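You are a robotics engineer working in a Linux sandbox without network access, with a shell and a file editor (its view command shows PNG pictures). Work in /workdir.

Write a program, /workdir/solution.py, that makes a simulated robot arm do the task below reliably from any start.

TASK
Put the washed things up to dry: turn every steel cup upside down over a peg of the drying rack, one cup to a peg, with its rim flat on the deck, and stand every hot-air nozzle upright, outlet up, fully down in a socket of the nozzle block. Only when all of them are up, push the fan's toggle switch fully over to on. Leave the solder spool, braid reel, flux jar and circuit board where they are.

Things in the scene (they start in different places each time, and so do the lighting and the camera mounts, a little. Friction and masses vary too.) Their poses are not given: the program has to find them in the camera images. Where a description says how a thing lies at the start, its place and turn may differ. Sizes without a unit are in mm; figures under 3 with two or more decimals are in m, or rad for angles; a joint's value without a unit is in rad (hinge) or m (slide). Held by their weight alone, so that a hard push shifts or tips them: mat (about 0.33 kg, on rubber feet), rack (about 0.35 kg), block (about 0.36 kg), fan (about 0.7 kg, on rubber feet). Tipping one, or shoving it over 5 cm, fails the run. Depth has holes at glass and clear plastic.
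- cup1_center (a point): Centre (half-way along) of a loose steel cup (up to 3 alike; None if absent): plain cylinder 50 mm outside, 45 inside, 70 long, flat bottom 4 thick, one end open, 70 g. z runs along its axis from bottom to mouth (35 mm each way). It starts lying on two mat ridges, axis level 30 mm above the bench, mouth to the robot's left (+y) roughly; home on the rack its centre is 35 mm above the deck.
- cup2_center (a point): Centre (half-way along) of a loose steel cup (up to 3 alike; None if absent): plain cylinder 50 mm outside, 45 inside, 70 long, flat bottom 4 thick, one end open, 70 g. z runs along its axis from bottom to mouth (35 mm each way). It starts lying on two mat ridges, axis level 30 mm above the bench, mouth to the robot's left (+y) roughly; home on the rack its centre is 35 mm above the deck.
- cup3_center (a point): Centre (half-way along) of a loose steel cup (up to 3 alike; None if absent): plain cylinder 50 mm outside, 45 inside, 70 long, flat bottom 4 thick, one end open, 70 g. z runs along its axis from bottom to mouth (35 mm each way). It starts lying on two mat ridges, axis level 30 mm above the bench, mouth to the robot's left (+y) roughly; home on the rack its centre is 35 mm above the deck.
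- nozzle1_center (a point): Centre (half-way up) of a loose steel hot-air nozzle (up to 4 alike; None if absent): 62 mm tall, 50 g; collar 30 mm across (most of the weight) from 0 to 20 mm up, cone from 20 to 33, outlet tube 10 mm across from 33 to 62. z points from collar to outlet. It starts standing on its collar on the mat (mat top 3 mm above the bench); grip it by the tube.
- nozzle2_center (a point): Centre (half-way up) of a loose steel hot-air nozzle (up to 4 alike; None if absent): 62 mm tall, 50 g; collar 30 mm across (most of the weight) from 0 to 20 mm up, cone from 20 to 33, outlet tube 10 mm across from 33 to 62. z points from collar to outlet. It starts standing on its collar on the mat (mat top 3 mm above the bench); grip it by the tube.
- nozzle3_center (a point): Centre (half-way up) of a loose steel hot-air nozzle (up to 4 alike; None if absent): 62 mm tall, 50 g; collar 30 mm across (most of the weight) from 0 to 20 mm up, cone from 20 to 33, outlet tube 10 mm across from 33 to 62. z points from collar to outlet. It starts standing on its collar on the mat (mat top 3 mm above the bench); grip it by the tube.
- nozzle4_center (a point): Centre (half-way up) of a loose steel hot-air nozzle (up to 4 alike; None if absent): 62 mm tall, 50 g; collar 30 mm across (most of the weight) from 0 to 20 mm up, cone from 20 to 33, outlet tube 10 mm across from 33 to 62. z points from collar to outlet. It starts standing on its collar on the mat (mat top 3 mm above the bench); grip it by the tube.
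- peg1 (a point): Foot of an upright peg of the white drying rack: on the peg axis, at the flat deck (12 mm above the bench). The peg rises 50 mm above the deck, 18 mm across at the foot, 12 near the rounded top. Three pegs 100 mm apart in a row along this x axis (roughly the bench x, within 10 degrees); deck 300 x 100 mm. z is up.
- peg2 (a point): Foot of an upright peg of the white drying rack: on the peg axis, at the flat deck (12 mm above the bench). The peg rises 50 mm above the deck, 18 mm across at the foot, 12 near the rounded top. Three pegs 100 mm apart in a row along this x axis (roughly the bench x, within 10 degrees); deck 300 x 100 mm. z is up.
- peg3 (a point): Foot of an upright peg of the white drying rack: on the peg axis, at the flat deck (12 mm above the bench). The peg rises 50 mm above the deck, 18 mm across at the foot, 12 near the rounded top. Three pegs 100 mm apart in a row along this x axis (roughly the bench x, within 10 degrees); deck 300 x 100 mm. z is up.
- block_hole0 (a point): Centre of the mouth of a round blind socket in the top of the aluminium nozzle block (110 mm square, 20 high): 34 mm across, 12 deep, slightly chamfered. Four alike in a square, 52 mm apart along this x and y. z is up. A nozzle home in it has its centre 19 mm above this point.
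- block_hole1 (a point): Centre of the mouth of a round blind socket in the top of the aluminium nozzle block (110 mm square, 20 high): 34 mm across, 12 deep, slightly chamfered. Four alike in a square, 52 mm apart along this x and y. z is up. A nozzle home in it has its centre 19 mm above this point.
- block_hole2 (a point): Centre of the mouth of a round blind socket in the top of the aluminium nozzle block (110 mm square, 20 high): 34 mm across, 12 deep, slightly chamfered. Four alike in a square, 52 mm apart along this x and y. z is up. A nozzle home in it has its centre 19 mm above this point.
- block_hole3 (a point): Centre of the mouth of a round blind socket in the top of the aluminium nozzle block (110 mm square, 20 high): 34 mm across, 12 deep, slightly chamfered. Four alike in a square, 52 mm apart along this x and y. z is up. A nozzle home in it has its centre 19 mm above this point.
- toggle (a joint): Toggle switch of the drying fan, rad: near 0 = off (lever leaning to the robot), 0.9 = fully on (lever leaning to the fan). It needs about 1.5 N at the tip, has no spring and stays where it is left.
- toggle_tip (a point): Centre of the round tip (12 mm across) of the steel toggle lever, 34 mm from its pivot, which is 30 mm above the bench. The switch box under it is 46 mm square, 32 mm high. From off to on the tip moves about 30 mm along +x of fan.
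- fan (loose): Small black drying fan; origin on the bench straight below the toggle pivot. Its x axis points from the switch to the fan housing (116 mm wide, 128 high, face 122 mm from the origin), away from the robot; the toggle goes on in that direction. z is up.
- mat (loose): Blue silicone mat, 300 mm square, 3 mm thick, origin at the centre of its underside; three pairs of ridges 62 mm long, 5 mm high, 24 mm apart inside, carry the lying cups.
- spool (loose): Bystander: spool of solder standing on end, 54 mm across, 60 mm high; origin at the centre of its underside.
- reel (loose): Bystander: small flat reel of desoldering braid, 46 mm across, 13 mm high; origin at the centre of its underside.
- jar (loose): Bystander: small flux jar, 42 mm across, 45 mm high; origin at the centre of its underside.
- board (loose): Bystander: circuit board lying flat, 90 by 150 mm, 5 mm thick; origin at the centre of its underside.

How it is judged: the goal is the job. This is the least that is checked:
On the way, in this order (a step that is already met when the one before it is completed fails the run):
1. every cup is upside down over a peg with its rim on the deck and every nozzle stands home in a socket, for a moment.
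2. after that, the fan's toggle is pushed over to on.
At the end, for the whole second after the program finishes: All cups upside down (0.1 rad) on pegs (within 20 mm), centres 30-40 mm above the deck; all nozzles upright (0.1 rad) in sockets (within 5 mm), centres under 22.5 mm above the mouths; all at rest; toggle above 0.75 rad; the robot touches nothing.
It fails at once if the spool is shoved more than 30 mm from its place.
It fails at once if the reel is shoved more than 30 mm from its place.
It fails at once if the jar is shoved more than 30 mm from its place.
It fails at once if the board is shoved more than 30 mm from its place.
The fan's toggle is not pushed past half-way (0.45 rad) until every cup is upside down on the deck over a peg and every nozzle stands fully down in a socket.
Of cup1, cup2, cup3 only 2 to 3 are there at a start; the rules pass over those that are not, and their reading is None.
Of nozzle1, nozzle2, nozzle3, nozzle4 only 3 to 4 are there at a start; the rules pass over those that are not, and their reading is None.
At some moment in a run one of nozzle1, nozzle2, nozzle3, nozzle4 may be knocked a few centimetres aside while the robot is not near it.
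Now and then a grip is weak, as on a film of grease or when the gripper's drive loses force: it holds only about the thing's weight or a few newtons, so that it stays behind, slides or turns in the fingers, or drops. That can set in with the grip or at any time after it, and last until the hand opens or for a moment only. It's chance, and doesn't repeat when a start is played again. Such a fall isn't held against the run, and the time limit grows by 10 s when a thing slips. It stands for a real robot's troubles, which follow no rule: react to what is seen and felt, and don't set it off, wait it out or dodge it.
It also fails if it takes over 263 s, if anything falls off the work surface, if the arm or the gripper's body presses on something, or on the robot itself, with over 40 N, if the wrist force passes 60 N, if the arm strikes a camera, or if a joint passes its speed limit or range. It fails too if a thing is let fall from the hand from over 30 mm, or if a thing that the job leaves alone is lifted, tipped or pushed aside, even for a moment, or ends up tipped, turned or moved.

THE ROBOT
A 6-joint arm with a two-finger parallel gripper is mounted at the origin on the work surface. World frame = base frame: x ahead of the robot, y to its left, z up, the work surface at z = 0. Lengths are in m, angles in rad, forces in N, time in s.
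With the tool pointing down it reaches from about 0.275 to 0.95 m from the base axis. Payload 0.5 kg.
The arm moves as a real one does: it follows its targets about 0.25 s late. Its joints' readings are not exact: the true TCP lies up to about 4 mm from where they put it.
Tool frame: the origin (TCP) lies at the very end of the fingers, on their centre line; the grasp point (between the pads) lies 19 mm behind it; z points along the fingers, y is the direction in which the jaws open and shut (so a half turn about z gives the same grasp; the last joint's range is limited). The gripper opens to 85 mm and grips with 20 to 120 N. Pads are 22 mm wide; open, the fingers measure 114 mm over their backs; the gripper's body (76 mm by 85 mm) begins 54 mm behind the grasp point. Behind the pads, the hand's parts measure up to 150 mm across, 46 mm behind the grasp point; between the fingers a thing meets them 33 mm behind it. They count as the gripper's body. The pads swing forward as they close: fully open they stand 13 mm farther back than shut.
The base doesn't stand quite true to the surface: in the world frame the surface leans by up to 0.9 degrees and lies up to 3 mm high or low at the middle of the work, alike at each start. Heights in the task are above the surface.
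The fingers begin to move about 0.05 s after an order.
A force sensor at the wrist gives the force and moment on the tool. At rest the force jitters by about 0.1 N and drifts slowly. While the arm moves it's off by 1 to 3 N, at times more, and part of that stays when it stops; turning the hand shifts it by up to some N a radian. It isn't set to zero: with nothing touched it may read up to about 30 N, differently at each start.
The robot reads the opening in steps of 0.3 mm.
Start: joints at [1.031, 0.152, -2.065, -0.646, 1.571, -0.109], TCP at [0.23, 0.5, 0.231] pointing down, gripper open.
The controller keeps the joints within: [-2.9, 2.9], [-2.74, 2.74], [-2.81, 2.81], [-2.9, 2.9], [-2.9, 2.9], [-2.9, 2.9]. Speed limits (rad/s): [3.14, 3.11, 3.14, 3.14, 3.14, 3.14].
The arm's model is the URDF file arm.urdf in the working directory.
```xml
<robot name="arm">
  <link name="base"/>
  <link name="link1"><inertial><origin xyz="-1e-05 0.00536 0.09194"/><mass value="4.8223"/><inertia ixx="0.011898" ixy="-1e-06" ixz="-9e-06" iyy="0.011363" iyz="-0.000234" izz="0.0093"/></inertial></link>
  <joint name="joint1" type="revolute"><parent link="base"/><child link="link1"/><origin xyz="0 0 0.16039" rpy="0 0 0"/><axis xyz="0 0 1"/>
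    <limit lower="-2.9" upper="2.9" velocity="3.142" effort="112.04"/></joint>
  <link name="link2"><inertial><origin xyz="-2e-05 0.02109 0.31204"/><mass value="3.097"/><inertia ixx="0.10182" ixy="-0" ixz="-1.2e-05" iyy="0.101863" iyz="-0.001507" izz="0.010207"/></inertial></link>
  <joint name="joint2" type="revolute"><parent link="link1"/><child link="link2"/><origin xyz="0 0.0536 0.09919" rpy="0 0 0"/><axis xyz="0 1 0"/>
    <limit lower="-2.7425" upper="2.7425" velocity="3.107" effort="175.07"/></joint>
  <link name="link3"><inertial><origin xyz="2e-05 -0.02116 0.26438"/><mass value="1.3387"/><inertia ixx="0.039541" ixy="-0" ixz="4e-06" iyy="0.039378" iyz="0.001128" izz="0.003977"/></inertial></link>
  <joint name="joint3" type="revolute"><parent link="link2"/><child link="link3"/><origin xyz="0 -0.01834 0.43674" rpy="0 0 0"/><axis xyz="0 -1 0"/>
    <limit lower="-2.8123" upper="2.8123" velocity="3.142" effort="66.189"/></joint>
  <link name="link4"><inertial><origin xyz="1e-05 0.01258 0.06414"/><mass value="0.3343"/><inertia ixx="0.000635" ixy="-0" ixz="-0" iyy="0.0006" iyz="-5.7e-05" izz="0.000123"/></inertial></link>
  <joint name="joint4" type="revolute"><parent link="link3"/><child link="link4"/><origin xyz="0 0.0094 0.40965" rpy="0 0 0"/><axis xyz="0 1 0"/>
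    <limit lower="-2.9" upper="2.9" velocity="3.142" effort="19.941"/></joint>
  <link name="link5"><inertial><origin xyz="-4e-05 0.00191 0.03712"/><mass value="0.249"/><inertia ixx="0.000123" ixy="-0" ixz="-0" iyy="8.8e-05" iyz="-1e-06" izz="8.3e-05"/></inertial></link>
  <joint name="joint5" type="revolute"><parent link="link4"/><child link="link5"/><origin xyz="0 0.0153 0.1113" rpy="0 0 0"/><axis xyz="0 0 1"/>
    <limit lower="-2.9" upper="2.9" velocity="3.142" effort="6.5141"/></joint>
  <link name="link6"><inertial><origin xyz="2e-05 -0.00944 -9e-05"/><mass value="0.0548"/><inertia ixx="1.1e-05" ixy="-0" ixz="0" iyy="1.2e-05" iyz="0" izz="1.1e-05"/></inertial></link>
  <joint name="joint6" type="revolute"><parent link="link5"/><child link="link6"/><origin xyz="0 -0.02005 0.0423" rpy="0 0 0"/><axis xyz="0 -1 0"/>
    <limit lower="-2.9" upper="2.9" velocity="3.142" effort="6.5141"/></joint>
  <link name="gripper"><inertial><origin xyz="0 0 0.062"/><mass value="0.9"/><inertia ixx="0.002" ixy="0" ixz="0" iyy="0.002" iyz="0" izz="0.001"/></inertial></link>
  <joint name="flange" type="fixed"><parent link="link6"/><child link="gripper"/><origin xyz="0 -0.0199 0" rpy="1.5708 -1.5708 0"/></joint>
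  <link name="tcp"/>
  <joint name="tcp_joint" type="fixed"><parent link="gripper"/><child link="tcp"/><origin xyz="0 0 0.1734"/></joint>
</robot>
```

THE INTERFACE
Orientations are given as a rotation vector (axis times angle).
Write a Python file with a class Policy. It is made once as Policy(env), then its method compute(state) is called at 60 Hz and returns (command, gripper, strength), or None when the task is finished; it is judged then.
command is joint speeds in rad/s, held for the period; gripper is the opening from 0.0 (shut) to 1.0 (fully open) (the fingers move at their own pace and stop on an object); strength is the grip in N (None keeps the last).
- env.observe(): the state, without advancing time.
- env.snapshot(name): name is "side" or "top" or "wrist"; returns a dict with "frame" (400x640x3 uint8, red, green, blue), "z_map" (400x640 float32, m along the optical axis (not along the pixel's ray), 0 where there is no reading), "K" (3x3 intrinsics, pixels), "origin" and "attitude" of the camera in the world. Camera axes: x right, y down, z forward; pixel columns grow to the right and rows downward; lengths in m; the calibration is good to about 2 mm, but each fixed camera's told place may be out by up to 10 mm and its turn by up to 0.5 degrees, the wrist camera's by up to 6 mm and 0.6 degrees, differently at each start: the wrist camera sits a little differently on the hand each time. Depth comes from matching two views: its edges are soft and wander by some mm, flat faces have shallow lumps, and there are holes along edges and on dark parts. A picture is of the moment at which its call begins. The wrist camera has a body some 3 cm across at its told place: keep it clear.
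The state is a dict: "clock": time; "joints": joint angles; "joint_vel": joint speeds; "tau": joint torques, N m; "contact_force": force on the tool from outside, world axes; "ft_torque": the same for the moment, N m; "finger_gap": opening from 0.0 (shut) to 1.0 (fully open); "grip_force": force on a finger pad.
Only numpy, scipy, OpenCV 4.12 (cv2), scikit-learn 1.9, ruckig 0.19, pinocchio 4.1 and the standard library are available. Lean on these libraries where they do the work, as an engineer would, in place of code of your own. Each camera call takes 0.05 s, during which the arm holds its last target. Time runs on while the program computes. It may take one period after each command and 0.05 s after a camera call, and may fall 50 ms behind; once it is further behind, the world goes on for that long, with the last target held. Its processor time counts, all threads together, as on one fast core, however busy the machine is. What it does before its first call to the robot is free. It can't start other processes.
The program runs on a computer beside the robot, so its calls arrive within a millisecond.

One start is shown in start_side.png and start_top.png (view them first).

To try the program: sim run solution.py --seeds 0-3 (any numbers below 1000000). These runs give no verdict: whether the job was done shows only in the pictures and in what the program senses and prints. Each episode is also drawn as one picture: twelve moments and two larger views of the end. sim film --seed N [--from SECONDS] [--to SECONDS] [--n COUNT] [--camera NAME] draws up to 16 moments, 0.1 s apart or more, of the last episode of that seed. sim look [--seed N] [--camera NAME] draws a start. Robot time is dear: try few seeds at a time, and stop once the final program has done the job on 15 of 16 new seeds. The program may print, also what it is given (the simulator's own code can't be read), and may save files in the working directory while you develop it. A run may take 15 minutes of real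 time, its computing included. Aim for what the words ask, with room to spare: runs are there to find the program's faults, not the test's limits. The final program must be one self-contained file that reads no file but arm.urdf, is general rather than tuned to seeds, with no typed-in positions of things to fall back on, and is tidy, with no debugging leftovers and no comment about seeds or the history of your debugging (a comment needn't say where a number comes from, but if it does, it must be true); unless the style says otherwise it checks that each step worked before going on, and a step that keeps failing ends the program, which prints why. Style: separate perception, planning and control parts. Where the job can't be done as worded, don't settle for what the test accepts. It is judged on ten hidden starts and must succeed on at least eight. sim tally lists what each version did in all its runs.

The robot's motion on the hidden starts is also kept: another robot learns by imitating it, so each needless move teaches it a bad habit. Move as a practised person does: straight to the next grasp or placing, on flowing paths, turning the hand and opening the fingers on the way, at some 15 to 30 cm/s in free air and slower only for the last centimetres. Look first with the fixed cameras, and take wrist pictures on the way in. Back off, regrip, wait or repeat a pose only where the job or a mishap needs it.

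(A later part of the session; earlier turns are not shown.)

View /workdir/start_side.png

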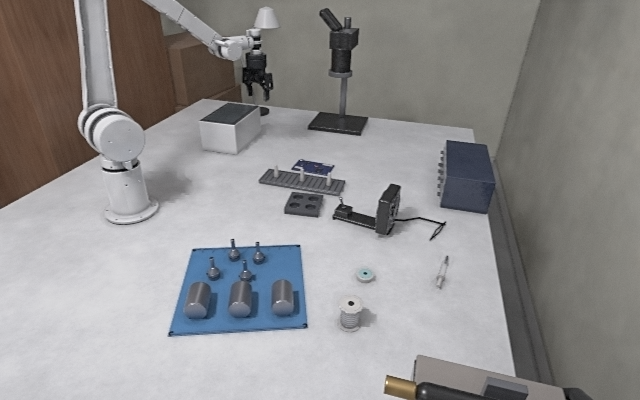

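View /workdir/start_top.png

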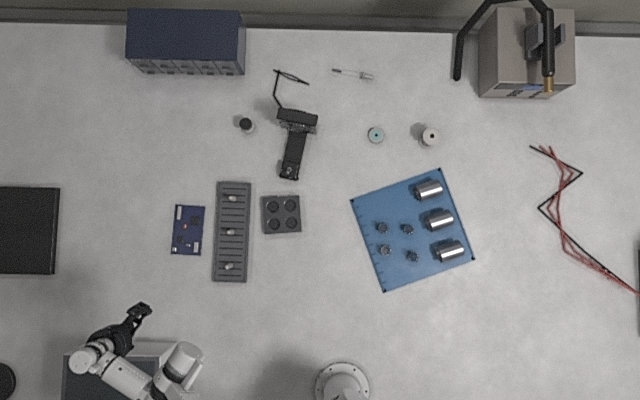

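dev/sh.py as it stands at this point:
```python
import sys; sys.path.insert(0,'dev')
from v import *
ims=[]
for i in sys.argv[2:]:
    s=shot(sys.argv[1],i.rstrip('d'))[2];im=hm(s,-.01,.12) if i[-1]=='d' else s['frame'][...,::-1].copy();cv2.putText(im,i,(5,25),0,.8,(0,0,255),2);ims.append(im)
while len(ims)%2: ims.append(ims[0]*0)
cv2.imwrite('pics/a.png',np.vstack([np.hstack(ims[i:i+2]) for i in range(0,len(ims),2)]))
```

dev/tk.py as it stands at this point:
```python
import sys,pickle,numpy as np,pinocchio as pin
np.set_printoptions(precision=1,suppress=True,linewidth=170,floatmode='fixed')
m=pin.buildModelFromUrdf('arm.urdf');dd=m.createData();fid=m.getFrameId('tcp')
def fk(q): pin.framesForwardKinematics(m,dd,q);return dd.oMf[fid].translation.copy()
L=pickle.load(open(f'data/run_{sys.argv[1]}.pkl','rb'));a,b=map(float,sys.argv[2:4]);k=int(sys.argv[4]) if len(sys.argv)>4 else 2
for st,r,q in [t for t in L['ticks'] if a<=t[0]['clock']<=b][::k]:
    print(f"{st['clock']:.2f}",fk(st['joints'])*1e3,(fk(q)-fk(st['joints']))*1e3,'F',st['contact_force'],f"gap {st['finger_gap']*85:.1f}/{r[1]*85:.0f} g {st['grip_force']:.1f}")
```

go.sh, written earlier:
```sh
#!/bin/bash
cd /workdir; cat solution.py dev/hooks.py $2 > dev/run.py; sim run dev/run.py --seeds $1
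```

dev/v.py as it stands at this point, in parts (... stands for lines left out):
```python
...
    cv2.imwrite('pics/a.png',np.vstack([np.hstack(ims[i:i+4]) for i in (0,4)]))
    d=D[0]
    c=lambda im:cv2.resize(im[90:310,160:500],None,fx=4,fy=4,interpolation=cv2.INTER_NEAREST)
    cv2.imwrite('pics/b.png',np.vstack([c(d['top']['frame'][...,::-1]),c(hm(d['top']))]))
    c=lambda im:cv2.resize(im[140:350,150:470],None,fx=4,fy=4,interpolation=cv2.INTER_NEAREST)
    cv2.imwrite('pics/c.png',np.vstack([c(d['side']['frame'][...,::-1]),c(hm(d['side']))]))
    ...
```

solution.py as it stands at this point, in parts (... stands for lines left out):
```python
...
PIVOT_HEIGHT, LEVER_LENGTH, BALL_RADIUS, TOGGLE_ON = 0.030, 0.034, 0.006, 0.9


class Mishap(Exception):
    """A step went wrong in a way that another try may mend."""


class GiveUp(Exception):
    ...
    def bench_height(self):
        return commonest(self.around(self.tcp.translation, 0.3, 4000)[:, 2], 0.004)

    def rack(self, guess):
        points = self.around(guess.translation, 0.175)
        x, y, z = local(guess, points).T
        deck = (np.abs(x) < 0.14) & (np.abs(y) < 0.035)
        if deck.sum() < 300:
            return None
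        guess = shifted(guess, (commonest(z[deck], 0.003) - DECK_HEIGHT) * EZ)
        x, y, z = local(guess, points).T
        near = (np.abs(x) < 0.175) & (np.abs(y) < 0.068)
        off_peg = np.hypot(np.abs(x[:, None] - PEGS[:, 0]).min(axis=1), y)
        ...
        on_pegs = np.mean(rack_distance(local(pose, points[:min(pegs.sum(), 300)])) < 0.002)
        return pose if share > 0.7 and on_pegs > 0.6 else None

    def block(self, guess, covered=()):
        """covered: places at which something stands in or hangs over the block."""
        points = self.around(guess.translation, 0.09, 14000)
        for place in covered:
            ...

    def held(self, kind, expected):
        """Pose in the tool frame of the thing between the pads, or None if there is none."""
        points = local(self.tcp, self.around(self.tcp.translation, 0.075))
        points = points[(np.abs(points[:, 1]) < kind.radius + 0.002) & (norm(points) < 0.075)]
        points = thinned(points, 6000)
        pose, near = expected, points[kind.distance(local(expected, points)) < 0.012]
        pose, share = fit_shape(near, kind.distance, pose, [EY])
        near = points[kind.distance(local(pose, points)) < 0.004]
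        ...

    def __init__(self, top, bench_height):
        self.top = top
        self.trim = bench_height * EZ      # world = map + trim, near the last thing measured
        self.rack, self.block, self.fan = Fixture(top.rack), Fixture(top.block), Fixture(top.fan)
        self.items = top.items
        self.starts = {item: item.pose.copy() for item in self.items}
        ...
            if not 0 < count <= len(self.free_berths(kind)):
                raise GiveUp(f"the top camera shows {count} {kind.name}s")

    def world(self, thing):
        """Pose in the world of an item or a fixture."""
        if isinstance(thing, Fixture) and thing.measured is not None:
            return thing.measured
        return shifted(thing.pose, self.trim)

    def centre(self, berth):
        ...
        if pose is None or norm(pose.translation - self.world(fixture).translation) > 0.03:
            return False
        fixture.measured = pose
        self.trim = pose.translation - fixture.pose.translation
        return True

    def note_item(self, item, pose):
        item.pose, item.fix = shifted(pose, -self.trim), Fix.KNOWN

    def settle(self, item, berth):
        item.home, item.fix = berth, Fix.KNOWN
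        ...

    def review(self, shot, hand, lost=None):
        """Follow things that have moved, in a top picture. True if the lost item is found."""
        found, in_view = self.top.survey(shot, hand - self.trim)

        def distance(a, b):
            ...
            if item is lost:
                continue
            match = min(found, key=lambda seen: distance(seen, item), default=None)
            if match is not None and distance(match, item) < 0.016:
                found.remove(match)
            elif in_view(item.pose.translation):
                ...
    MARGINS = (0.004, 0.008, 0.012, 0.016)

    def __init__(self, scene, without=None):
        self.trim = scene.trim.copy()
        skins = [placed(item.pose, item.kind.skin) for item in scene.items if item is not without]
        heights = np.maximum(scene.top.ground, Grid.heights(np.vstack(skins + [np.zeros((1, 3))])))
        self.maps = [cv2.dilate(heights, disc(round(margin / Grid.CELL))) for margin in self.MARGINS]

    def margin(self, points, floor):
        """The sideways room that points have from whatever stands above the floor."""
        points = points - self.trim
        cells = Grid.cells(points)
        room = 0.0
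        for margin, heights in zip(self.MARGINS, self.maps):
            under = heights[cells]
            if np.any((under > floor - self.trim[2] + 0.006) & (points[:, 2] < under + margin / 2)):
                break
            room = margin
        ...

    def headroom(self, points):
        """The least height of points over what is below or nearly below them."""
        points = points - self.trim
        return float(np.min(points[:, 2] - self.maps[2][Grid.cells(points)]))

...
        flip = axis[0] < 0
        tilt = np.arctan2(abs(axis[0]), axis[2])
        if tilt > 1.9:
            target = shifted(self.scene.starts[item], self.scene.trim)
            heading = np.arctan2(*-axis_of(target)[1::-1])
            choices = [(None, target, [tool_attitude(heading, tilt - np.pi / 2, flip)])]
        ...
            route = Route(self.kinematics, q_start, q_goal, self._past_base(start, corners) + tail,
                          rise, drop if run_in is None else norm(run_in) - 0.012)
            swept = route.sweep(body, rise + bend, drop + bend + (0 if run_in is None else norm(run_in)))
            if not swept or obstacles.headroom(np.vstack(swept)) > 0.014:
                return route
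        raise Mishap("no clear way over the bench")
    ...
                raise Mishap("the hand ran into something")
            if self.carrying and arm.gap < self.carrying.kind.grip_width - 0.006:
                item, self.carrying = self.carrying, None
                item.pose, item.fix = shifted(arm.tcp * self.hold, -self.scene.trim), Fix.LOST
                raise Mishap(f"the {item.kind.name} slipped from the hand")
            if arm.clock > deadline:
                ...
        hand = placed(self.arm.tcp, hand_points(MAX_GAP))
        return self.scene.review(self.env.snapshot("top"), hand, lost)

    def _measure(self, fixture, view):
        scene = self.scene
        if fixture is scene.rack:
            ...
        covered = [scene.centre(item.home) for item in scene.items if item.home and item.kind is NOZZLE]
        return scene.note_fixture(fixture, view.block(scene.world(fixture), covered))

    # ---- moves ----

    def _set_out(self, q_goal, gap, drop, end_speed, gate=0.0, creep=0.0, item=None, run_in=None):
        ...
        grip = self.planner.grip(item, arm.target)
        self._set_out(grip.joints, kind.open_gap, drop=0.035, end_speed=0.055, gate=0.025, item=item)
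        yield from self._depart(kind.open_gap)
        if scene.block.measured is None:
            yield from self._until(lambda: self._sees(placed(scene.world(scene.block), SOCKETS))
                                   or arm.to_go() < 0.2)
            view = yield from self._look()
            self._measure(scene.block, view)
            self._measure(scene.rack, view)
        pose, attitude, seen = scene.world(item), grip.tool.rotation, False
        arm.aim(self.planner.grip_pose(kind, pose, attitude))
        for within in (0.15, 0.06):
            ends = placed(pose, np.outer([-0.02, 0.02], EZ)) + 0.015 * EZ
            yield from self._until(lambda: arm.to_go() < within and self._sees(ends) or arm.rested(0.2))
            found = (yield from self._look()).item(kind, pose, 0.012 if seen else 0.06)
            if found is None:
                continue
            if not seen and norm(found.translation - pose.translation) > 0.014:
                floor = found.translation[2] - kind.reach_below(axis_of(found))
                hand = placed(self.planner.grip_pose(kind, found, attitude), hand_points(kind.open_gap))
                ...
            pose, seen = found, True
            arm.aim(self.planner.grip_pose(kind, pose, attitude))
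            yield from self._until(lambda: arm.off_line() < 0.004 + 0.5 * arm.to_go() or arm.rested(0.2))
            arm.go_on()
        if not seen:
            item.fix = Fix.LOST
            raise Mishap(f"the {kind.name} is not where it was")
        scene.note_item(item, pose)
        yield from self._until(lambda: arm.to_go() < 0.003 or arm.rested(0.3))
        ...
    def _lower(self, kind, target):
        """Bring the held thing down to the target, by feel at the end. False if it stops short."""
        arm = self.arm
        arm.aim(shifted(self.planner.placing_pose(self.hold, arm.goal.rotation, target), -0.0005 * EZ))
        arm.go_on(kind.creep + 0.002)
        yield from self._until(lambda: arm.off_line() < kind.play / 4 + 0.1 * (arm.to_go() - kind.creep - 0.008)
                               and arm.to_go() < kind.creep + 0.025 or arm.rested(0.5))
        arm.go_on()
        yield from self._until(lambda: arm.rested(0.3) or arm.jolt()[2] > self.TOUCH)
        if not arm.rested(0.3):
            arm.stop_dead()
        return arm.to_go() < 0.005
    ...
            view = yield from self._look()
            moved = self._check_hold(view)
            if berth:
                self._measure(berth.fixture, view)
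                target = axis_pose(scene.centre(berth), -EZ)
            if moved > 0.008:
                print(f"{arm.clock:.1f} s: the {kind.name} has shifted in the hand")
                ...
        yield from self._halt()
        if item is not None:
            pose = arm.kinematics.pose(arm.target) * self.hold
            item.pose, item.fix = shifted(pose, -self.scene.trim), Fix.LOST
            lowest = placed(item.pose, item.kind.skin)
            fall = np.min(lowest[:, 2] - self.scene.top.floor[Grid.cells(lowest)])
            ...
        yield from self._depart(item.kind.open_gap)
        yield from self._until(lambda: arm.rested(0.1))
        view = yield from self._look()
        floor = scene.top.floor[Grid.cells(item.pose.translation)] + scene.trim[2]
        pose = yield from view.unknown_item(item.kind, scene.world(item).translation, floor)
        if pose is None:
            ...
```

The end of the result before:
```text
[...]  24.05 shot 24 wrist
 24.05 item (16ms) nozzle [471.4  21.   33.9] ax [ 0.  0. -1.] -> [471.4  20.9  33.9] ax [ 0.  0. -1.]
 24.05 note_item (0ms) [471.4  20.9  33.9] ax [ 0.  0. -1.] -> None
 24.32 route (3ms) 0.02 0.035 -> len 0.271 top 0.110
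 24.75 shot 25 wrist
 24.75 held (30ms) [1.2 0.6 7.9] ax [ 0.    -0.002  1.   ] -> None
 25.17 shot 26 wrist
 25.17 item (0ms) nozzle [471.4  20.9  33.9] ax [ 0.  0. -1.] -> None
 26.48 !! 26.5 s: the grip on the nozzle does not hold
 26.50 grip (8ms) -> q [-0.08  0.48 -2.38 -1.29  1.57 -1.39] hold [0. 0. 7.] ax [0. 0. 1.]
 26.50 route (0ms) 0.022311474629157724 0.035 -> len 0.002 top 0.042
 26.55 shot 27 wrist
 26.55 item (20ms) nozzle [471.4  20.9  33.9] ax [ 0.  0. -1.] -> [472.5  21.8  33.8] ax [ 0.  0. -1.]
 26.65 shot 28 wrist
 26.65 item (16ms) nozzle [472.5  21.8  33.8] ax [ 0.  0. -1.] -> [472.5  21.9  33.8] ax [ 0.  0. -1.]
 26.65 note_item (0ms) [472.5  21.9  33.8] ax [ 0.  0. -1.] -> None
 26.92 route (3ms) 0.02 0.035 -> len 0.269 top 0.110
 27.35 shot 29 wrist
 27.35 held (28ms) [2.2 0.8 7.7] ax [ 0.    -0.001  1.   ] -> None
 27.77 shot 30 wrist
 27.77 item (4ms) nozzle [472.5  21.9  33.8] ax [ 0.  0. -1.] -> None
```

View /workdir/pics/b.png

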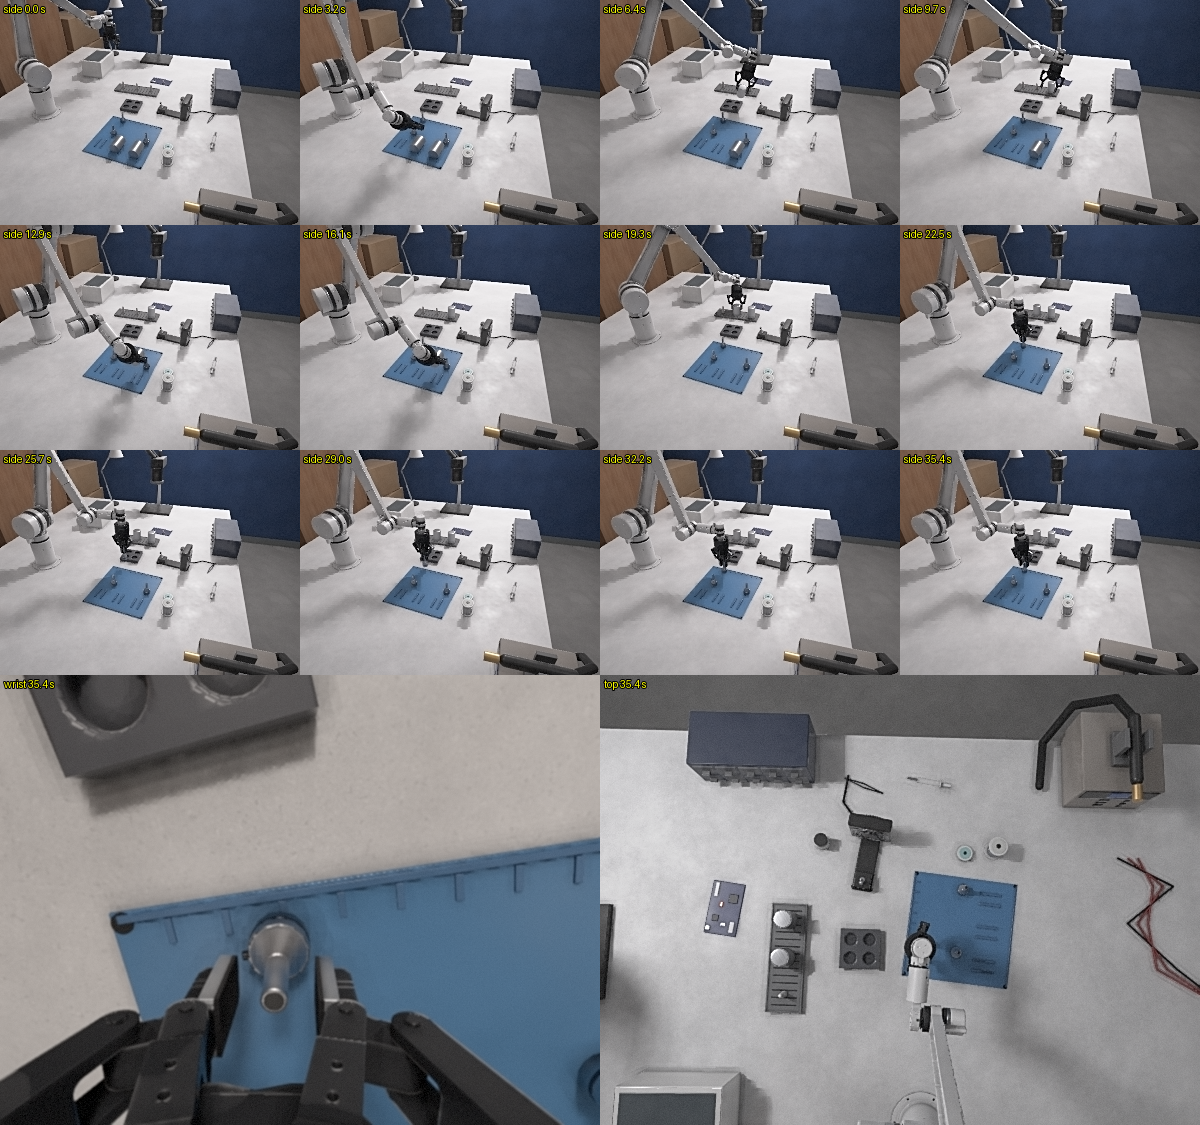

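```bash
cd /workdir; python dev/sh.py 4912_896 17 17d 6 6d 8 14; python dev/tk.py 4912_896 6.8 8.6 3; cat > dev/t4.py <<'E'
import sys; sys.path.insert(0,'dev')
from v import shot
exec(open('solution.py').read())
np.set_printoptions(precision=4,suppress=True,linewidth=170)
K=Kinematics()
def setup(run):
    n,st,s=shot(run,1);return WristCamera(s,K.pose(st['joints']))
def view(run,i,w=None):
    w=w or setup(run);n,st,s=shot(run,i);return w.view(s,camera_pose(s)*w.told_mount.inverse(),st['finger_gap']*.085)
def scat(P,Q=None,sc=8000):
    im=np.zeros((800,1600,3),np.uint8)
    for k in (0,1):
        for g in range(-50,51,10): cv2.line(im,(400+800*k+int(g*sc/1e3),0),(400+800*k+int(g*sc/1e3),800),(50,50,50));cv2.line(im,(0,400+int(g*sc/1e3)),(1600,400+int(g*sc/1e3)),(50,50,50))
        for A,c in ((P,(255,255,255)),(Q,(0,0,255))):
            if A is not None:
                for p in A: cv2.circle(im,(int(400+800*k+p[k]*sc),int(400+p[2]*sc)),0,c)
    return im
E
python - <<'E'
exec(open('dev/t4.py').read())
v=view('4912_896',17);P=local(v.tcp,v.around(v.tcp.translation,.03));cv2.imwrite('pics/b.png',scat(P,placed(axis_pose([0,0,.008],EZ),NOZZLE.skin)))
E
```

View /workdir/pics/a.png

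View /workdir/pics/b.png

```text
6.80 [535.8 260.7 128.8] [ 6.2 70.3  0.1] F [ 1.3 -0.2 -7.5] gap 49.2/0 g 45.9
6.85 [536.9 274.5 130.1] [ 5.6 67.6 -3.2] F [ 0.5 -0.7 -6.4] gap 49.2/0 g 45.9
6.90 [537.8 288.2 130.9] [ 5.2 62.7 -6.9] F [-0.8 -1.2 -6.4] gap 49.2/0 g 45.9
6.95 [538.5 301.5 131.2] [  5.1  59.1 -13.5] F [-0.1 -0.7 -6.5] gap 49.2/0 g 45.9
7.05 [540.2 326.3 129.8] [  3.2  38.3 -22.4] F [-0.2  0.2 -6.8] gap 49.2/0 g 45.9
7.10 [541.0 336.9 127.8] [  1.7  27.7 -28.6] F [ 0.0  0.1 -6.3] gap 49.2/0 g 45.9
7.15 [541.5 345.4 125.0] [  0.8  19.2 -33.2] F [ 1.1 -0.3 -6.0] gap 49.2/0 g 45.9
7.20 [542.0 351.9 121.1] [  0.3  12.7 -35.6] F [-0.2 -0.3 -6.3] gap 49.2/0 g 45.9
7.25 [542.1 356.3 115.4] [  0.2   8.3 -35.3] F [-0.4 -0.5 -5.7] gap 49.2/0 g 45.9
7.30 [541.7 358.8 108.3] [  0.6   5.8 -32.9] F [ 0.2 -0.8 -6.3] gap 49.2/0 g 45.9
7.35 [541.7 360.5 100.9] [  0.6   4.1 -29.5] F [-1.0 -0.2 -7.4] gap 49.2/0 g 45.9
7.40 [541.6 361.5  93.8] [  0.7   3.1 -25.9] F [-0.4 -0.7 -7.5] gap 49.2/0 g 45.9
7.45 [541.7 362.1  87.5] [  0.7   2.5 -22.5] F [-0.1 -1.3 -7.5] gap 49.2/0 g 45.9
7.50 [541.8 362.7  82.0] [  0.5   2.0 -19.6] F [ 0.1 -0.9 -7.6] gap 49.2/0 g 45.9
7.55 [542.1 363.1  77.4] [  0.3   1.5 -17.0] F [-0.0 -1.2 -7.0] gap 49.2/0 g 45.9
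7.60 [542.3 363.5  73.5] [  0.0   1.1 -14.7] F [ 0.2 -1.2 -6.8] gap 49.2/0 g 45.9
7.65 [542.5 363.9  70.1] [ -0.2   0.7 -13.1] F [-0.3 -1.3 -7.2] gap 49.2/0 g 45.9
7.70 [542.6 364.2  67.2] [ -0.3   0.5 -11.7] F [-0.1 -0.9 -7.6] gap 49.2/0 g 45.9
7.75 [542.7 364.4  64.7] [ -0.4   0.2 -10.6] F [ 0.0 -1.0 -7.7] gap 49.2/0 g 45.9
7.80 [542.8 364.5  62.5] [-0.5  0.1 -9.6] F [-0.5 -0.8 -7.1] gap 49.2/0 g 45.9
7.85 [542.9 364.7  60.5] [-0.6 -0.1 -8.4] F [-0.7 -1.4 -7.3] gap 49.2/0 g 45.9
7.90 [542.9 364.8  58.7] [-0.6 -0.2 -7.0] F [-0.7 -1.5 -7.1] gap 49.2/0 g 45.9
7.95 [542.9 364.9  57.1] [-0.6 -0.2 -5.6] F [-0.5 -1.3 -7.0] gap 49.2/0 g 45.9
8.00 [542.9 364.9  55.7] [-0.6 -0.3 -4.2] F [-0.1 -1.2 -6.7] gap 49.2/0 g 45.9
8.05 [542.9 364.9  54.6] [-0.6 -0.3 -3.0] F [ 0.0 -0.8 -6.9] gap 49.2/0 g 45.9
8.10 [542.9 364.9  53.8] [-0.6 -0.3 -2.2] F [ 0.1 -1.0 -6.4] gap 49.2/0 g 45.9
8.15 [542.9 364.9  53.3] [-0.6 -0.3 -1.7] F [-0.1 -1.1 -6.8] gap 49.2/0 g 45.9
8.20 [542.9 365.0  52.9] [-0.5 -0.4 -1.3] F [-0.1 -1.0 -6.9] gap 49.2/0 g 45.9
8.25 [542.9 365.0  52.7] [-0.6 -0.4 -1.2] F [-0.3 -0.9 -7.0] gap 49.2/0 g 45.9
8.30 [542.9 365.0  52.6] [-0.6 -0.4 -1.0] F [-0.3 -0.8 -6.9] gap 49.2/70 g 45.9
8.40 [542.9 365.1  52.5] [-0.6 -0.5 -1.0] F [-0.2 -1.0 -6.2] gap 57.3/70 g 0.0
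8.45 [543.0 365.1  52.5] [-0.6 -0.5 -0.7] F [-0.1 -1.1 -6.2] gap 64.4/70 g 0.0
8.50 [542.9 365.1  52.5] [-0.6 -0.5  1.3] F [-0.1 -0.9 -6.1] gap 69.5/70 g 0.0
8.55 [542.9 365.1  52.5] [-0.6 -0.5  6.3] F [-0.1 -1.0 -6.2] gap 69.9/70 g 0.0
8.60 [542.9 365.1  52.5] [-0.6 -0.5 14.3] F [-0.1 -1.0 -6.1] gap 69.9/70 g 0.0
```

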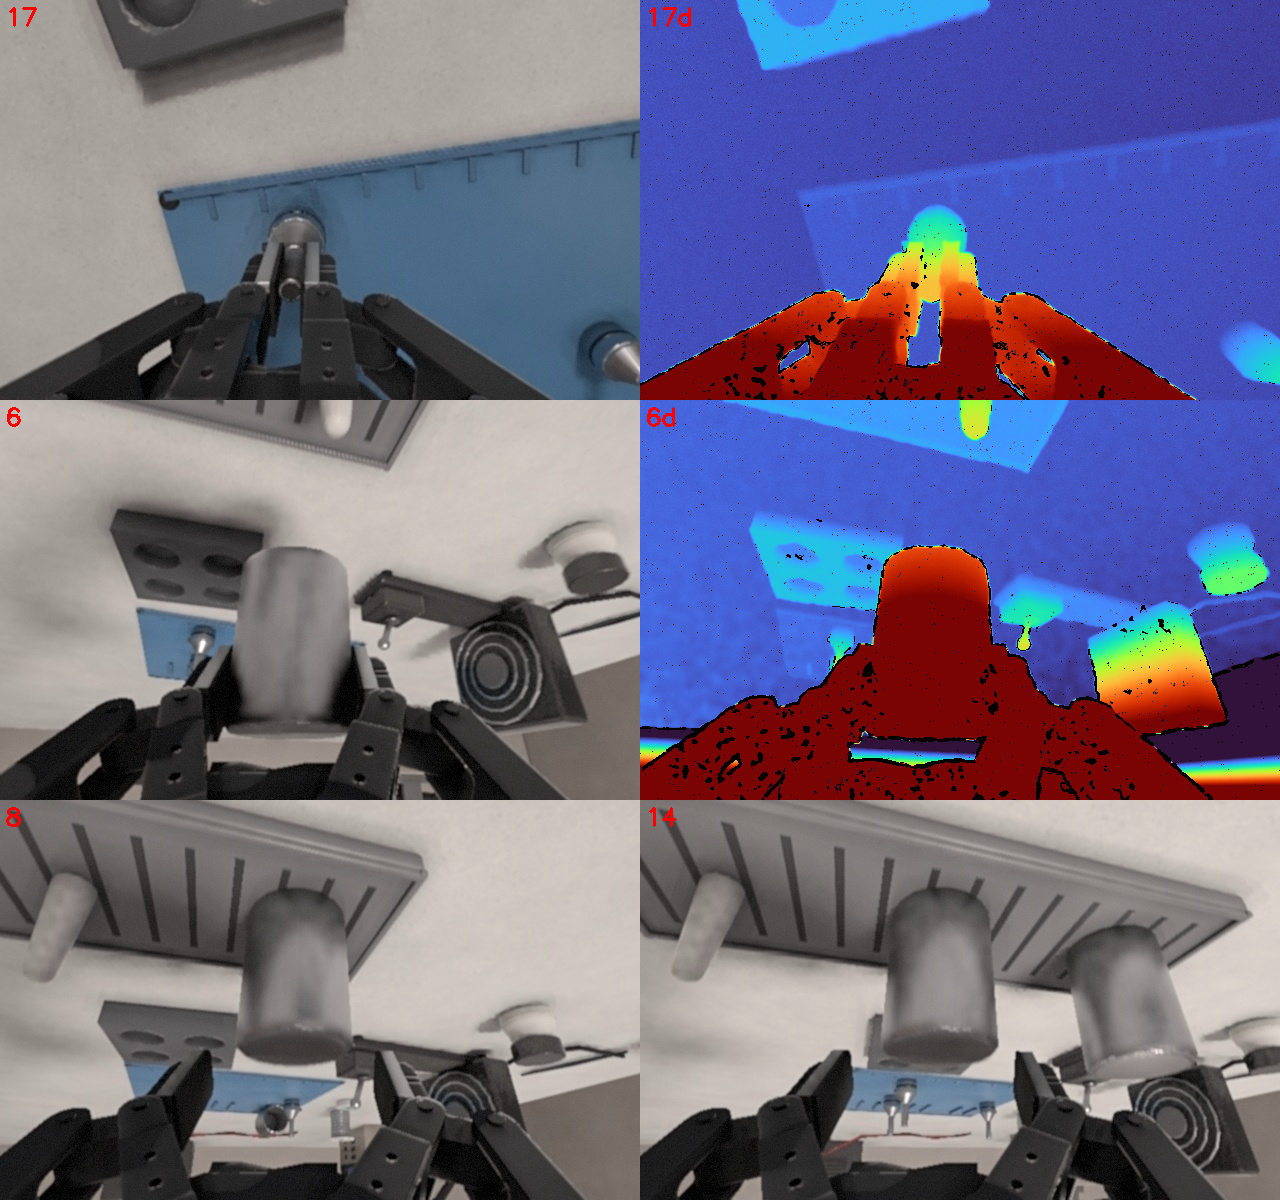

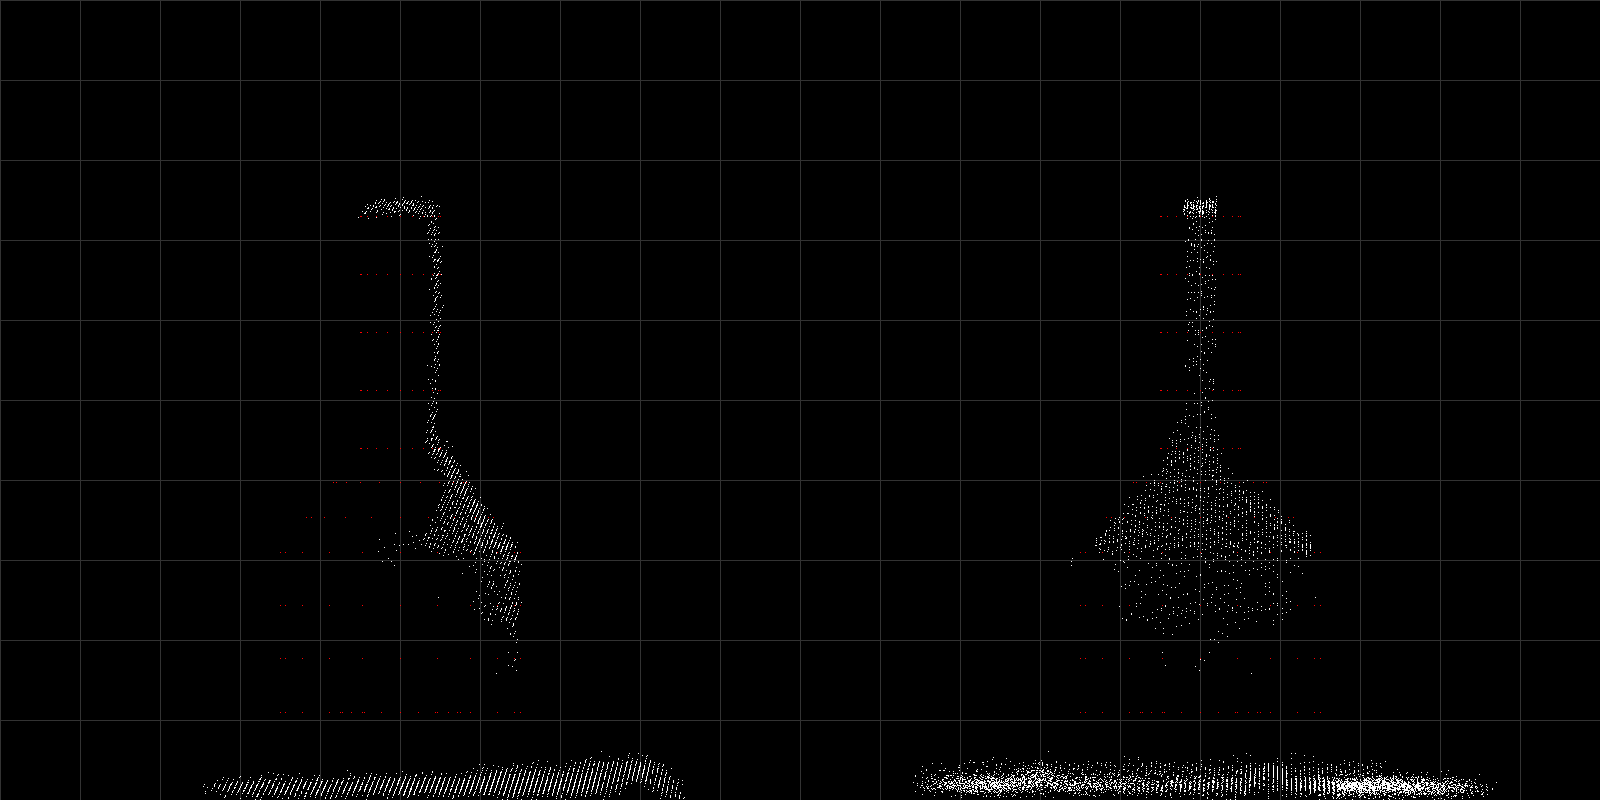

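```bash
cd /workdir; python - <<'E'
exec(open('dev/ed.py').read())
between(S,'        points = local(self.tcp, self.around(self.tcp.translation, 0.075))','        pose, near = expected','''        pose = self.tcp * expected
        points = self.around(pose.translation, 0.06, 60000)
        lowest = pose.translation[2] - kind.reach_below(axis_of(pose))
        points = local(self.tcp, points[points[:, 2] > lowest + 0.004])
        points = thinned(points[np.abs(points[:, 1]) < kind.radius + 0.002], 4000)
''')
between(S,'    def rack(self, guess):','    def block(self','''    def around_fixture(self, guess, reach, covered, cover):
        """covered: places at which a thing stands on the fixture or hangs over it."""
        points = self.around(guess.translation, reach, 14000)
        for place in covered:
            points = points[norm(points[:, :2] - place[:2]) > cover]
        return points

    def rack(self, guess, covered=()):
        points = self.around_fixture(guess, 0.175, covered, CUP.radius + 0.008)
        x, y, z = local(guess, points).T
        deck = (np.abs(x) < 0.14) & (np.abs(y) < 0.035) & (z < 0.03)
        if deck.sum() < 300:
            return None
        guess = shifted(guess, (commonest(z[deck], 0.003) - DECK_HEIGHT) * EZ)
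        x, y, z = local(guess, points).T
        near = (np.abs(x) < 0.175) & (np.abs(y) < 0.068)
        off_peg = np.hypot(np.abs(x[:, None] - PEGS[:, 0]).min(axis=1), y)
        pegs = near & (z > 0.022) & (z < 0.066) & (off_peg < 0.025)
        two_pegs = pegs.sum() > 30 and np.ptp(x[pegs]) > 0.06
        if not two_pegs and not covered:
            return None
        points = np.vstack([thinned(points[pegs], 300), thinned(points[near & (z < 0.016)], 400)])
        if two_pegs:
            pose, share = fit_shape(points, rack_distance, guess, np.eye(3), count=700)
            on_pegs = np.mean(rack_distance(local(pose, points[:min(pegs.sum(), 300)])) < 0.002)
            return pose if share > 0.7 and on_pegs > 0.6 else None
        return guess

''')
between(S,'        """covered: places at which something stands in or hangs over the block."""','        x, y, z = local(guess, points).T\n        top =','''        points = self.around_fixture(guess, 0.09, covered, NOZZLE.radius + 0.005)
''')
sub(S,'''        self.trim = bench_height * EZ      # world = map + trim, near the last thing measured
''','''        self.first_trim = bench_height * EZ
        self.anchors = {}         # (place in the map, trim there) of things the wrist camera measured
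''')
sub(S,'''    def world(self, thing):''','''    def trim(self, places):
        """World less map at these places, taken from the nearest things seen by both cameras."""
        if not self.anchors:
            return np.broadcast_to(self.first_trim, np.shape(places))
        spots, trims = np.array(list(self.anchors.values())).transpose(1, 0, 2)
        weights = (norm(places[..., None, :2] - spots[:, :2]) ** 2 + 0.06 ** 2) ** -2.0
        return weights @ trims / weights.sum(axis=-1, keepdims=True)

    def to_world(self, pose):
        return shifted(pose, self.trim(pose.translation))

    def to_map(self, pose):
        return shifted(pose, -self.trim(pose.translation))

    def world(self, thing):''')
sub(S,'        return shifted(thing.pose, self.trim)','        return self.to_world(thing.pose)')
sub(S,'''        self.trim = pose.translation - fixture.pose.translation
''','''        self.anchors[fixture] = (fixture.pose.translation, pose.translation - fixture.pose.translation)
''')
sub(S,'''        item.pose, item.fix = shifted(pose, -self.trim), Fix.KNOWN
''','''        """Take a wrist measurement; that of a thing still in its first place also trims the map."""
        start = self.starts[item]
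        if item.failures == 0 and norm(pose.translation - self.to_world(start).translation) < MOVED:
            self.anchors[item] = (start.translation, pose.translation - start.translation)
        item.pose, item.fix = self.to_map(pose), Fix.KNOWN
''')
sub(S,'hand - self.trim)','hand - self.trim(hand))')
sub(S,'distance(match, item) < 0.016','distance(match, item) < MOVED')
sub(S,'pose.translation) > 0.014:','pose.translation) > MOVED:')
sub(S,'\n\nclass Mishap','''
MOVED = 0.016   # a thing seen this far from where it was has moved; less may be the cameras' error


class Mishap''')
sub(S,'        self.trim = scene.trim.copy()\n','        self.trim = scene.trim\n')
sub(S,'''        points = points - self.trim
        cells = Grid.cells(points)
''','''        trim = self.trim(points[0])
        points = points - trim
        cells = Grid.cells(points)
''')
sub(S,'floor - self.trim[2] + 0.006','floor - trim[2] + 0.006')
sub(S,'''        points = points - self.trim
        return float''','''        points = points - self.trim(points[0])
        return float''')
sub(S,'''            if not swept or obstacles.headroom(np.vstack(swept)) > 0.014:''','''            if all(obstacles.headroom(points) > 0.014 for points in swept):''')
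sub(S,'shifted(self.scene.starts[item], self.scene.trim)','self.scene.to_world(self.scene.starts[item])')
sub(S,'shifted(arm.tcp * self.hold, -self.scene.trim)','self.scene.to_map(arm.tcp * self.hold)')
sub(S,'shifted(pose, -self.scene.trim)','self.scene.to_map(pose)')
sub(S,'+ scene.trim[2]','+ scene.trim(item.pose.translation)[2]')
between(S,'    def _measure(self, fixture, view):','    # ---- moves','''    def _measure(self, fixture, view, target=None):
        """target: the berth over which a thing hangs."""
        scene = self.scene
        berths = [item.home for item in scene.items] + [target]
        covered = [scene.centre(berth) for berth in berths if berth and berth.fixture is fixture]
        if fixture is scene.rack:
            return scene.note_fixture(fixture, view.rack(scene.world(fixture), covered))
        return scene.note_fixture(fixture, view.block(scene.world(fixture), covered))

''')
between(S,'        if scene.block.measured is None:','        pose, attitude, seen','''        for fixture, marks in ((scene.rack, PEGS[:2]), (scene.block, SOCKETS)):
            if fixture.measured is None:
                marks = placed(scene.world(fixture), marks)
                yield from self._until(lambda: self._sees(marks) or arm.to_go() < 0.25)
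                self._measure(fixture, (yield from self._look()))
''')
sub(S,'''            found = (yield from self._look()).item(kind, pose, 0.012 if seen else 0.06)
''','''            close = arm.to_go() < 0.075
            found = (yield from self._look()).item(kind, pose, 0.012 if seen else 0.06)
''')
sub(S,'''            arm.go_on()
        if not seen:''','''            arm.go_on()
            if close:
                break
        if not seen:''')
sub(S,'''                self._measure(berth.fixture, view)
                target =''','''                self._measure(berth.fixture, view, berth if kind is CUP else None)
                target =''')
sub(S,'target), -0.0005 * EZ))','target), -0.0015 * EZ))')
E
dev/go.sh 2; cat data/run_4912_896.txt
```

```text
seed 2: ran (40.13 s, 0.4 s of it while the program computed)
  peaks (forces smoothed over 0.04 s; joint_speed as a share of its limit): {'wrist_N': 5.6, 'joint_speed': 0.45}
  printed:
    Everything is up and the fan is on.
    /workdir/data/run_4912_896.pkl at 38.5
seed 2 drawn, picture: /workdir/pics/film_13_2.png
1 run
  0.00 shot 0 top
  0.00 shot 1 wrist
  0.00 rack (27ms) -> [438.8 377.7   2.5] ax [0.008 0.    1.   ]
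  0.00 grip (42ms) -> q [-0.7   0.66 -2.   -0.59  2.21 -2.31] hold [10.6  0.  -8.4] ax [0.707 0.    0.707]
  0.00 route (4ms) 0.0 0.035 -> len 0.805 top 0.231
  1.98 shot 2 wrist
  1.98 block (36ms) -> [465.3 177.7   0.9] ax [ 0.008 -0.007  1.   ]
  3.53 shot 3 wrist
  3.53 item (16ms) cup [ 514.2 -182.5   31.1] ax [0.121 0.993 0.   ] -> [ 514.8 -177.    29.4] ax [0.116 0.993 0.   ]
  3.53 note_item (0ms) [ 514.8 -177.    29.4] ax [0.116 0.993 0.   ] -> None
  4.53 route (4ms) 0.02 0.055 -> len 0.650 top 0.130
  4.97 shot 4 wrist
  4.97 held (20ms) [10.4 -1.5 -6.5] ax [0.709 0.    0.705] -> [10.5 -0.  -6.4] ax [0.709 0.    0.705]
  6.97 shot 5 wrist
  6.97 held (12ms) [10.5 -0.  -6.4] ax [0.709 0.    0.705] -> [10.7 -0.  -6.3] ax [0.709 0.    0.705]
  6.97 rack (4ms) -> [438.8 377.7   2. ] ax [0.008 0.    1.   ]
  8.18 stop_dead (0ms) -> None
  8.20 shot 6 top
  8.20 review (52ms) -> False
  8.32 grip (24ms) -> q [-0.61  0.78 -1.77 -0.53  2.24 -2.22] hold [10.6  0.  -8.4] ax [0.707 0.    0.707]
  8.32 route (4ms) 0.03651965640946803 0.035 -> len 0.656 top 0.116
  8.85 shot 7 wrist
  8.85 rack (12ms) -> [438.8 377.7   2.6] ax [0.008 0.    1.   ]
  8.85 item (16ms) cup [539.2 376.1  48.8] ax [ 0.  0. -1.] -> [540.1 377.5  48.5] ax [ 0.  0. -1.]
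  8.85 is_home (0ms) [540.1 377.5  48.5] ax [ 0.  0. -1.] -> True
 11.17 shot 8 wrist
 11.17 item (16ms) cup [ 605.8 -187.    29.5] ax [0.121 0.993 0.   ] -> [ 610.8 -187.1   28.6] ax [0.117 0.993 0.   ]
 11.17 note_item (0ms) [ 610.8 -187.1   28.6] ax [0.117 0.993 0.   ] -> None
 12.12 route (4ms) 0.02 0.055 -> len 0.690 top 0.133
 12.53 shot 9 wrist
 12.53 held (20ms) [10.9 -0.4 -6.4] ax [ 0.708 -0.001  0.706] -> [10.5  0.1 -6.6] ax [ 0.708 -0.001  0.706]
 14.68 shot 10 wrist
 14.68 held (25ms) [10.5  0.1 -6.6] ax [ 0.708 -0.001  0.706] -> [10.5 -0.  -6.7] ax [ 0.708 -0.001  0.706]
 14.68 rack (8ms) -> [438.8 377.7   2. ] ax [0.008 0.    1.   ]
 15.90 stop_dead (0ms) -> None
 15.92 shot 11 top
 15.92 review (64ms) -> False
 16.03 grip (21ms) -> q [-0.08  0.47 -2.38 -1.29  1.57 -1.39] hold [0. 0. 7.] ax [0. 0. 1.]
 16.03 route (4ms) 0.039181489380266256 0.035 -> len 0.448 top 0.121
 16.57 shot 12 wrist
 16.57 rack (8ms) -> [438.8 377.7   2.7] ax [0.008 0.    1.   ]
 16.57 item (20ms) cup [439.2 377.7  49.7] ax [ 0.  0. -1.] -> [440.4 379.4  49.5] ax [ 0.  0. -1.]
 16.57 is_home (0ms) [440.4 379.4  49.5] ax [ 0.  0. -1.] -> True
 17.87 shot 13 wrist
 17.87 item (20ms) nozzle [471.1  20.5  34.3] ax [ 0.  0. -1.] -> [468.6  19.7  33.5] ax [ 0.  0. -1.]
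 18.07 shot 14 wrist
 18.07 item (24ms) nozzle [468.6  19.7  33.5] ax [ 0.  0. -1.] -> [468.4  19.6  33.5] ax [ 0.  0. -1.]
 18.07 note_item (0ms) [468.4  19.6  33.5] ax [ 0.  0. -1.] -> None
 18.92 route (0ms) 0.02 0.035 -> len 0.273 top 0.110
 19.33 shot 15 wrist
 19.33 held (16ms) [-0.3 -1.1  8.3] ax [-0.001 -0.003  1.   ] -> [-0.5  0.1  7.6] ax [-0.001 -0.003  1.   ]
 20.03 shot 16 wrist
 20.03 held (20ms) [-0.5  0.1  7.6] ax [-0.001 -0.003  1.   ] -> [-0.5  0.   7.7] ax [-0.001 -0.003  1.   ]
 20.03 block (24ms) -> [464.8 177.5   0.7] ax [ 0.008 -0.007  1.   ]
 21.73 shot 17 top
 21.73 review (60ms) -> False
 21.85 grip (21ms) -> q [-0.32  0.47 -2.4  -1.3   1.57 -1.37] hold [0. 0. 7.] ax [0. 0. 1.]
 21.85 route (4ms) 0.02436696804074434 0.035 -> len 0.379 top 0.108
 22.40 shot 18 wrist
 22.40 block (28ms) -> [465.2 177.    0.8] ax [ 0.009 -0.006  1.   ]
 22.40 item (20ms) nozzle [439.8 203.   40.2] ax [ 0.  0. -1.] -> [441.  204.6  39.3] ax [ 0.  0. -1.]
 22.40 is_home (0ms) [441.  204.6  39.3] ax [ 0.  0. -1.] -> True
 23.57 shot 19 wrist
 23.57 item (20ms) nozzle [456.4 -88.6  33.4] ax [ 0.  0. -1.] -> [459.8 -90.4  33.3] ax [ 0.  0. -1.]
 23.57 note_item (0ms) [459.8 -90.4  33.3] ax [ 0.  0. -1.] -> None
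 24.58 route (4ms) 0.02 0.035 -> len 0.376 top 0.110
 25.00 shot 20 wrist
 25.00 held (20ms) [-0.2 -0.8  8.2] ax [-0.    -0.002  1.   ] -> [-0.4  0.3  7.8] ax [-0.    -0.002  1.   ]
 26.13 shot 21 wrist
 26.13 held (20ms) [-0.4  0.3  7.8] ax [-0.    -0.002  1.   ] -> [-0.4  0.1  7.8] ax [-0.    -0.002  1.   ]
 26.13 block (20ms) -> [464.8 177.1   0.7] ax [ 0.01  -0.004  1.   ]
 27.82 shot 22 top
 27.82 review (43ms) -> False
 27.93 grip (12ms) -> q [-0.26  0.67 -1.91 -1.01  1.57 -1.31] hold [0. 0. 7.] ax [0. 0. 1.]
 27.93 route (4ms) 0.02477151498724104 0.035 -> len 0.429 top 0.108
 28.48 shot 23 wrist
 28.48 block (24ms) -> [464.7 177.2   0.9] ax [ 0.01  -0.004  1.   ]
 28.48 item (20ms) nozzle [491.2 202.9  39.7] ax [ 0.  0. -1.] -> [492.9 203.6  39.3] ax [ 0.  0. -1.]
 28.48 is_home (0ms) [492.9 203.6  39.3] ax [ 0.  0. -1.] -> True
 29.88 shot 24 wrist
 29.88 item (20ms) nozzle [ 636.2 -108.2   32.8] ax [ 0.  0. -1.] -> [ 636.1 -111.    31.5] ax [ 0.  0. -1.]
 29.88 note_item (0ms) [ 636.1 -111.    31.5] ax [ 0.  0. -1.] -> None
 30.87 route (0ms) 0.02 0.035 -> len 0.409 top 0.111
 31.30 shot 25 wrist
 31.30 held (20ms) [-0.2 -0.6  8.2] ax [-0.001 -0.002  1.   ] -> [-0.4  0.3  7.9] ax [-0.001 -0.002  1.   ]
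 32.53 shot 26 wrist
 32.53 held (16ms) [-0.4  0.3  7.9] ax [-0.001 -0.002  1.   ] -> [-0.4  0.2  7.9] ax [-0.001 -0.002  1.   ]
 32.53 block (16ms) -> [465.1 176.7   0.7] ax [ 0.009 -0.002  1.   ]
 34.60 stop_dead (0ms) -> None
 34.62 shot 27 top
 34.62 review (44ms) -> False
 34.73 route (2ms) 0.02299259214948058 0.02 -> len 0.285 top 0.108
 35.28 shot 28 wrist
 35.28 block (28ms) -> [464.5 176.9   0.8] ax [ 0.009 -0.004  1.   ]
 35.28 item (16ms) nozzle [439.  150.6  39.9] ax [ 0.  0. -1.] -> [440.2 151.6  39.1] ax [ 0.  0. -1.]
 35.28 is_home (0ms) [440.2 151.6  39.1] ax [ 0.  0. -1.] -> True
 35.88 shot 29 wrist
 35.88 toggle (24ms) -> [657.  172.2  -0.9] ax [0. 0. 1.] 0.07851723642660297
 37.60 stop_dead (0ms) -> None
 38.45 shot 30 wrist
 38.45 toggle (18ms) -> [661.6 174.9  -1.4] ax [0. 0. 1.] 0.9395038767798418
 38.45 !! Everything is up and the fan is on.
```

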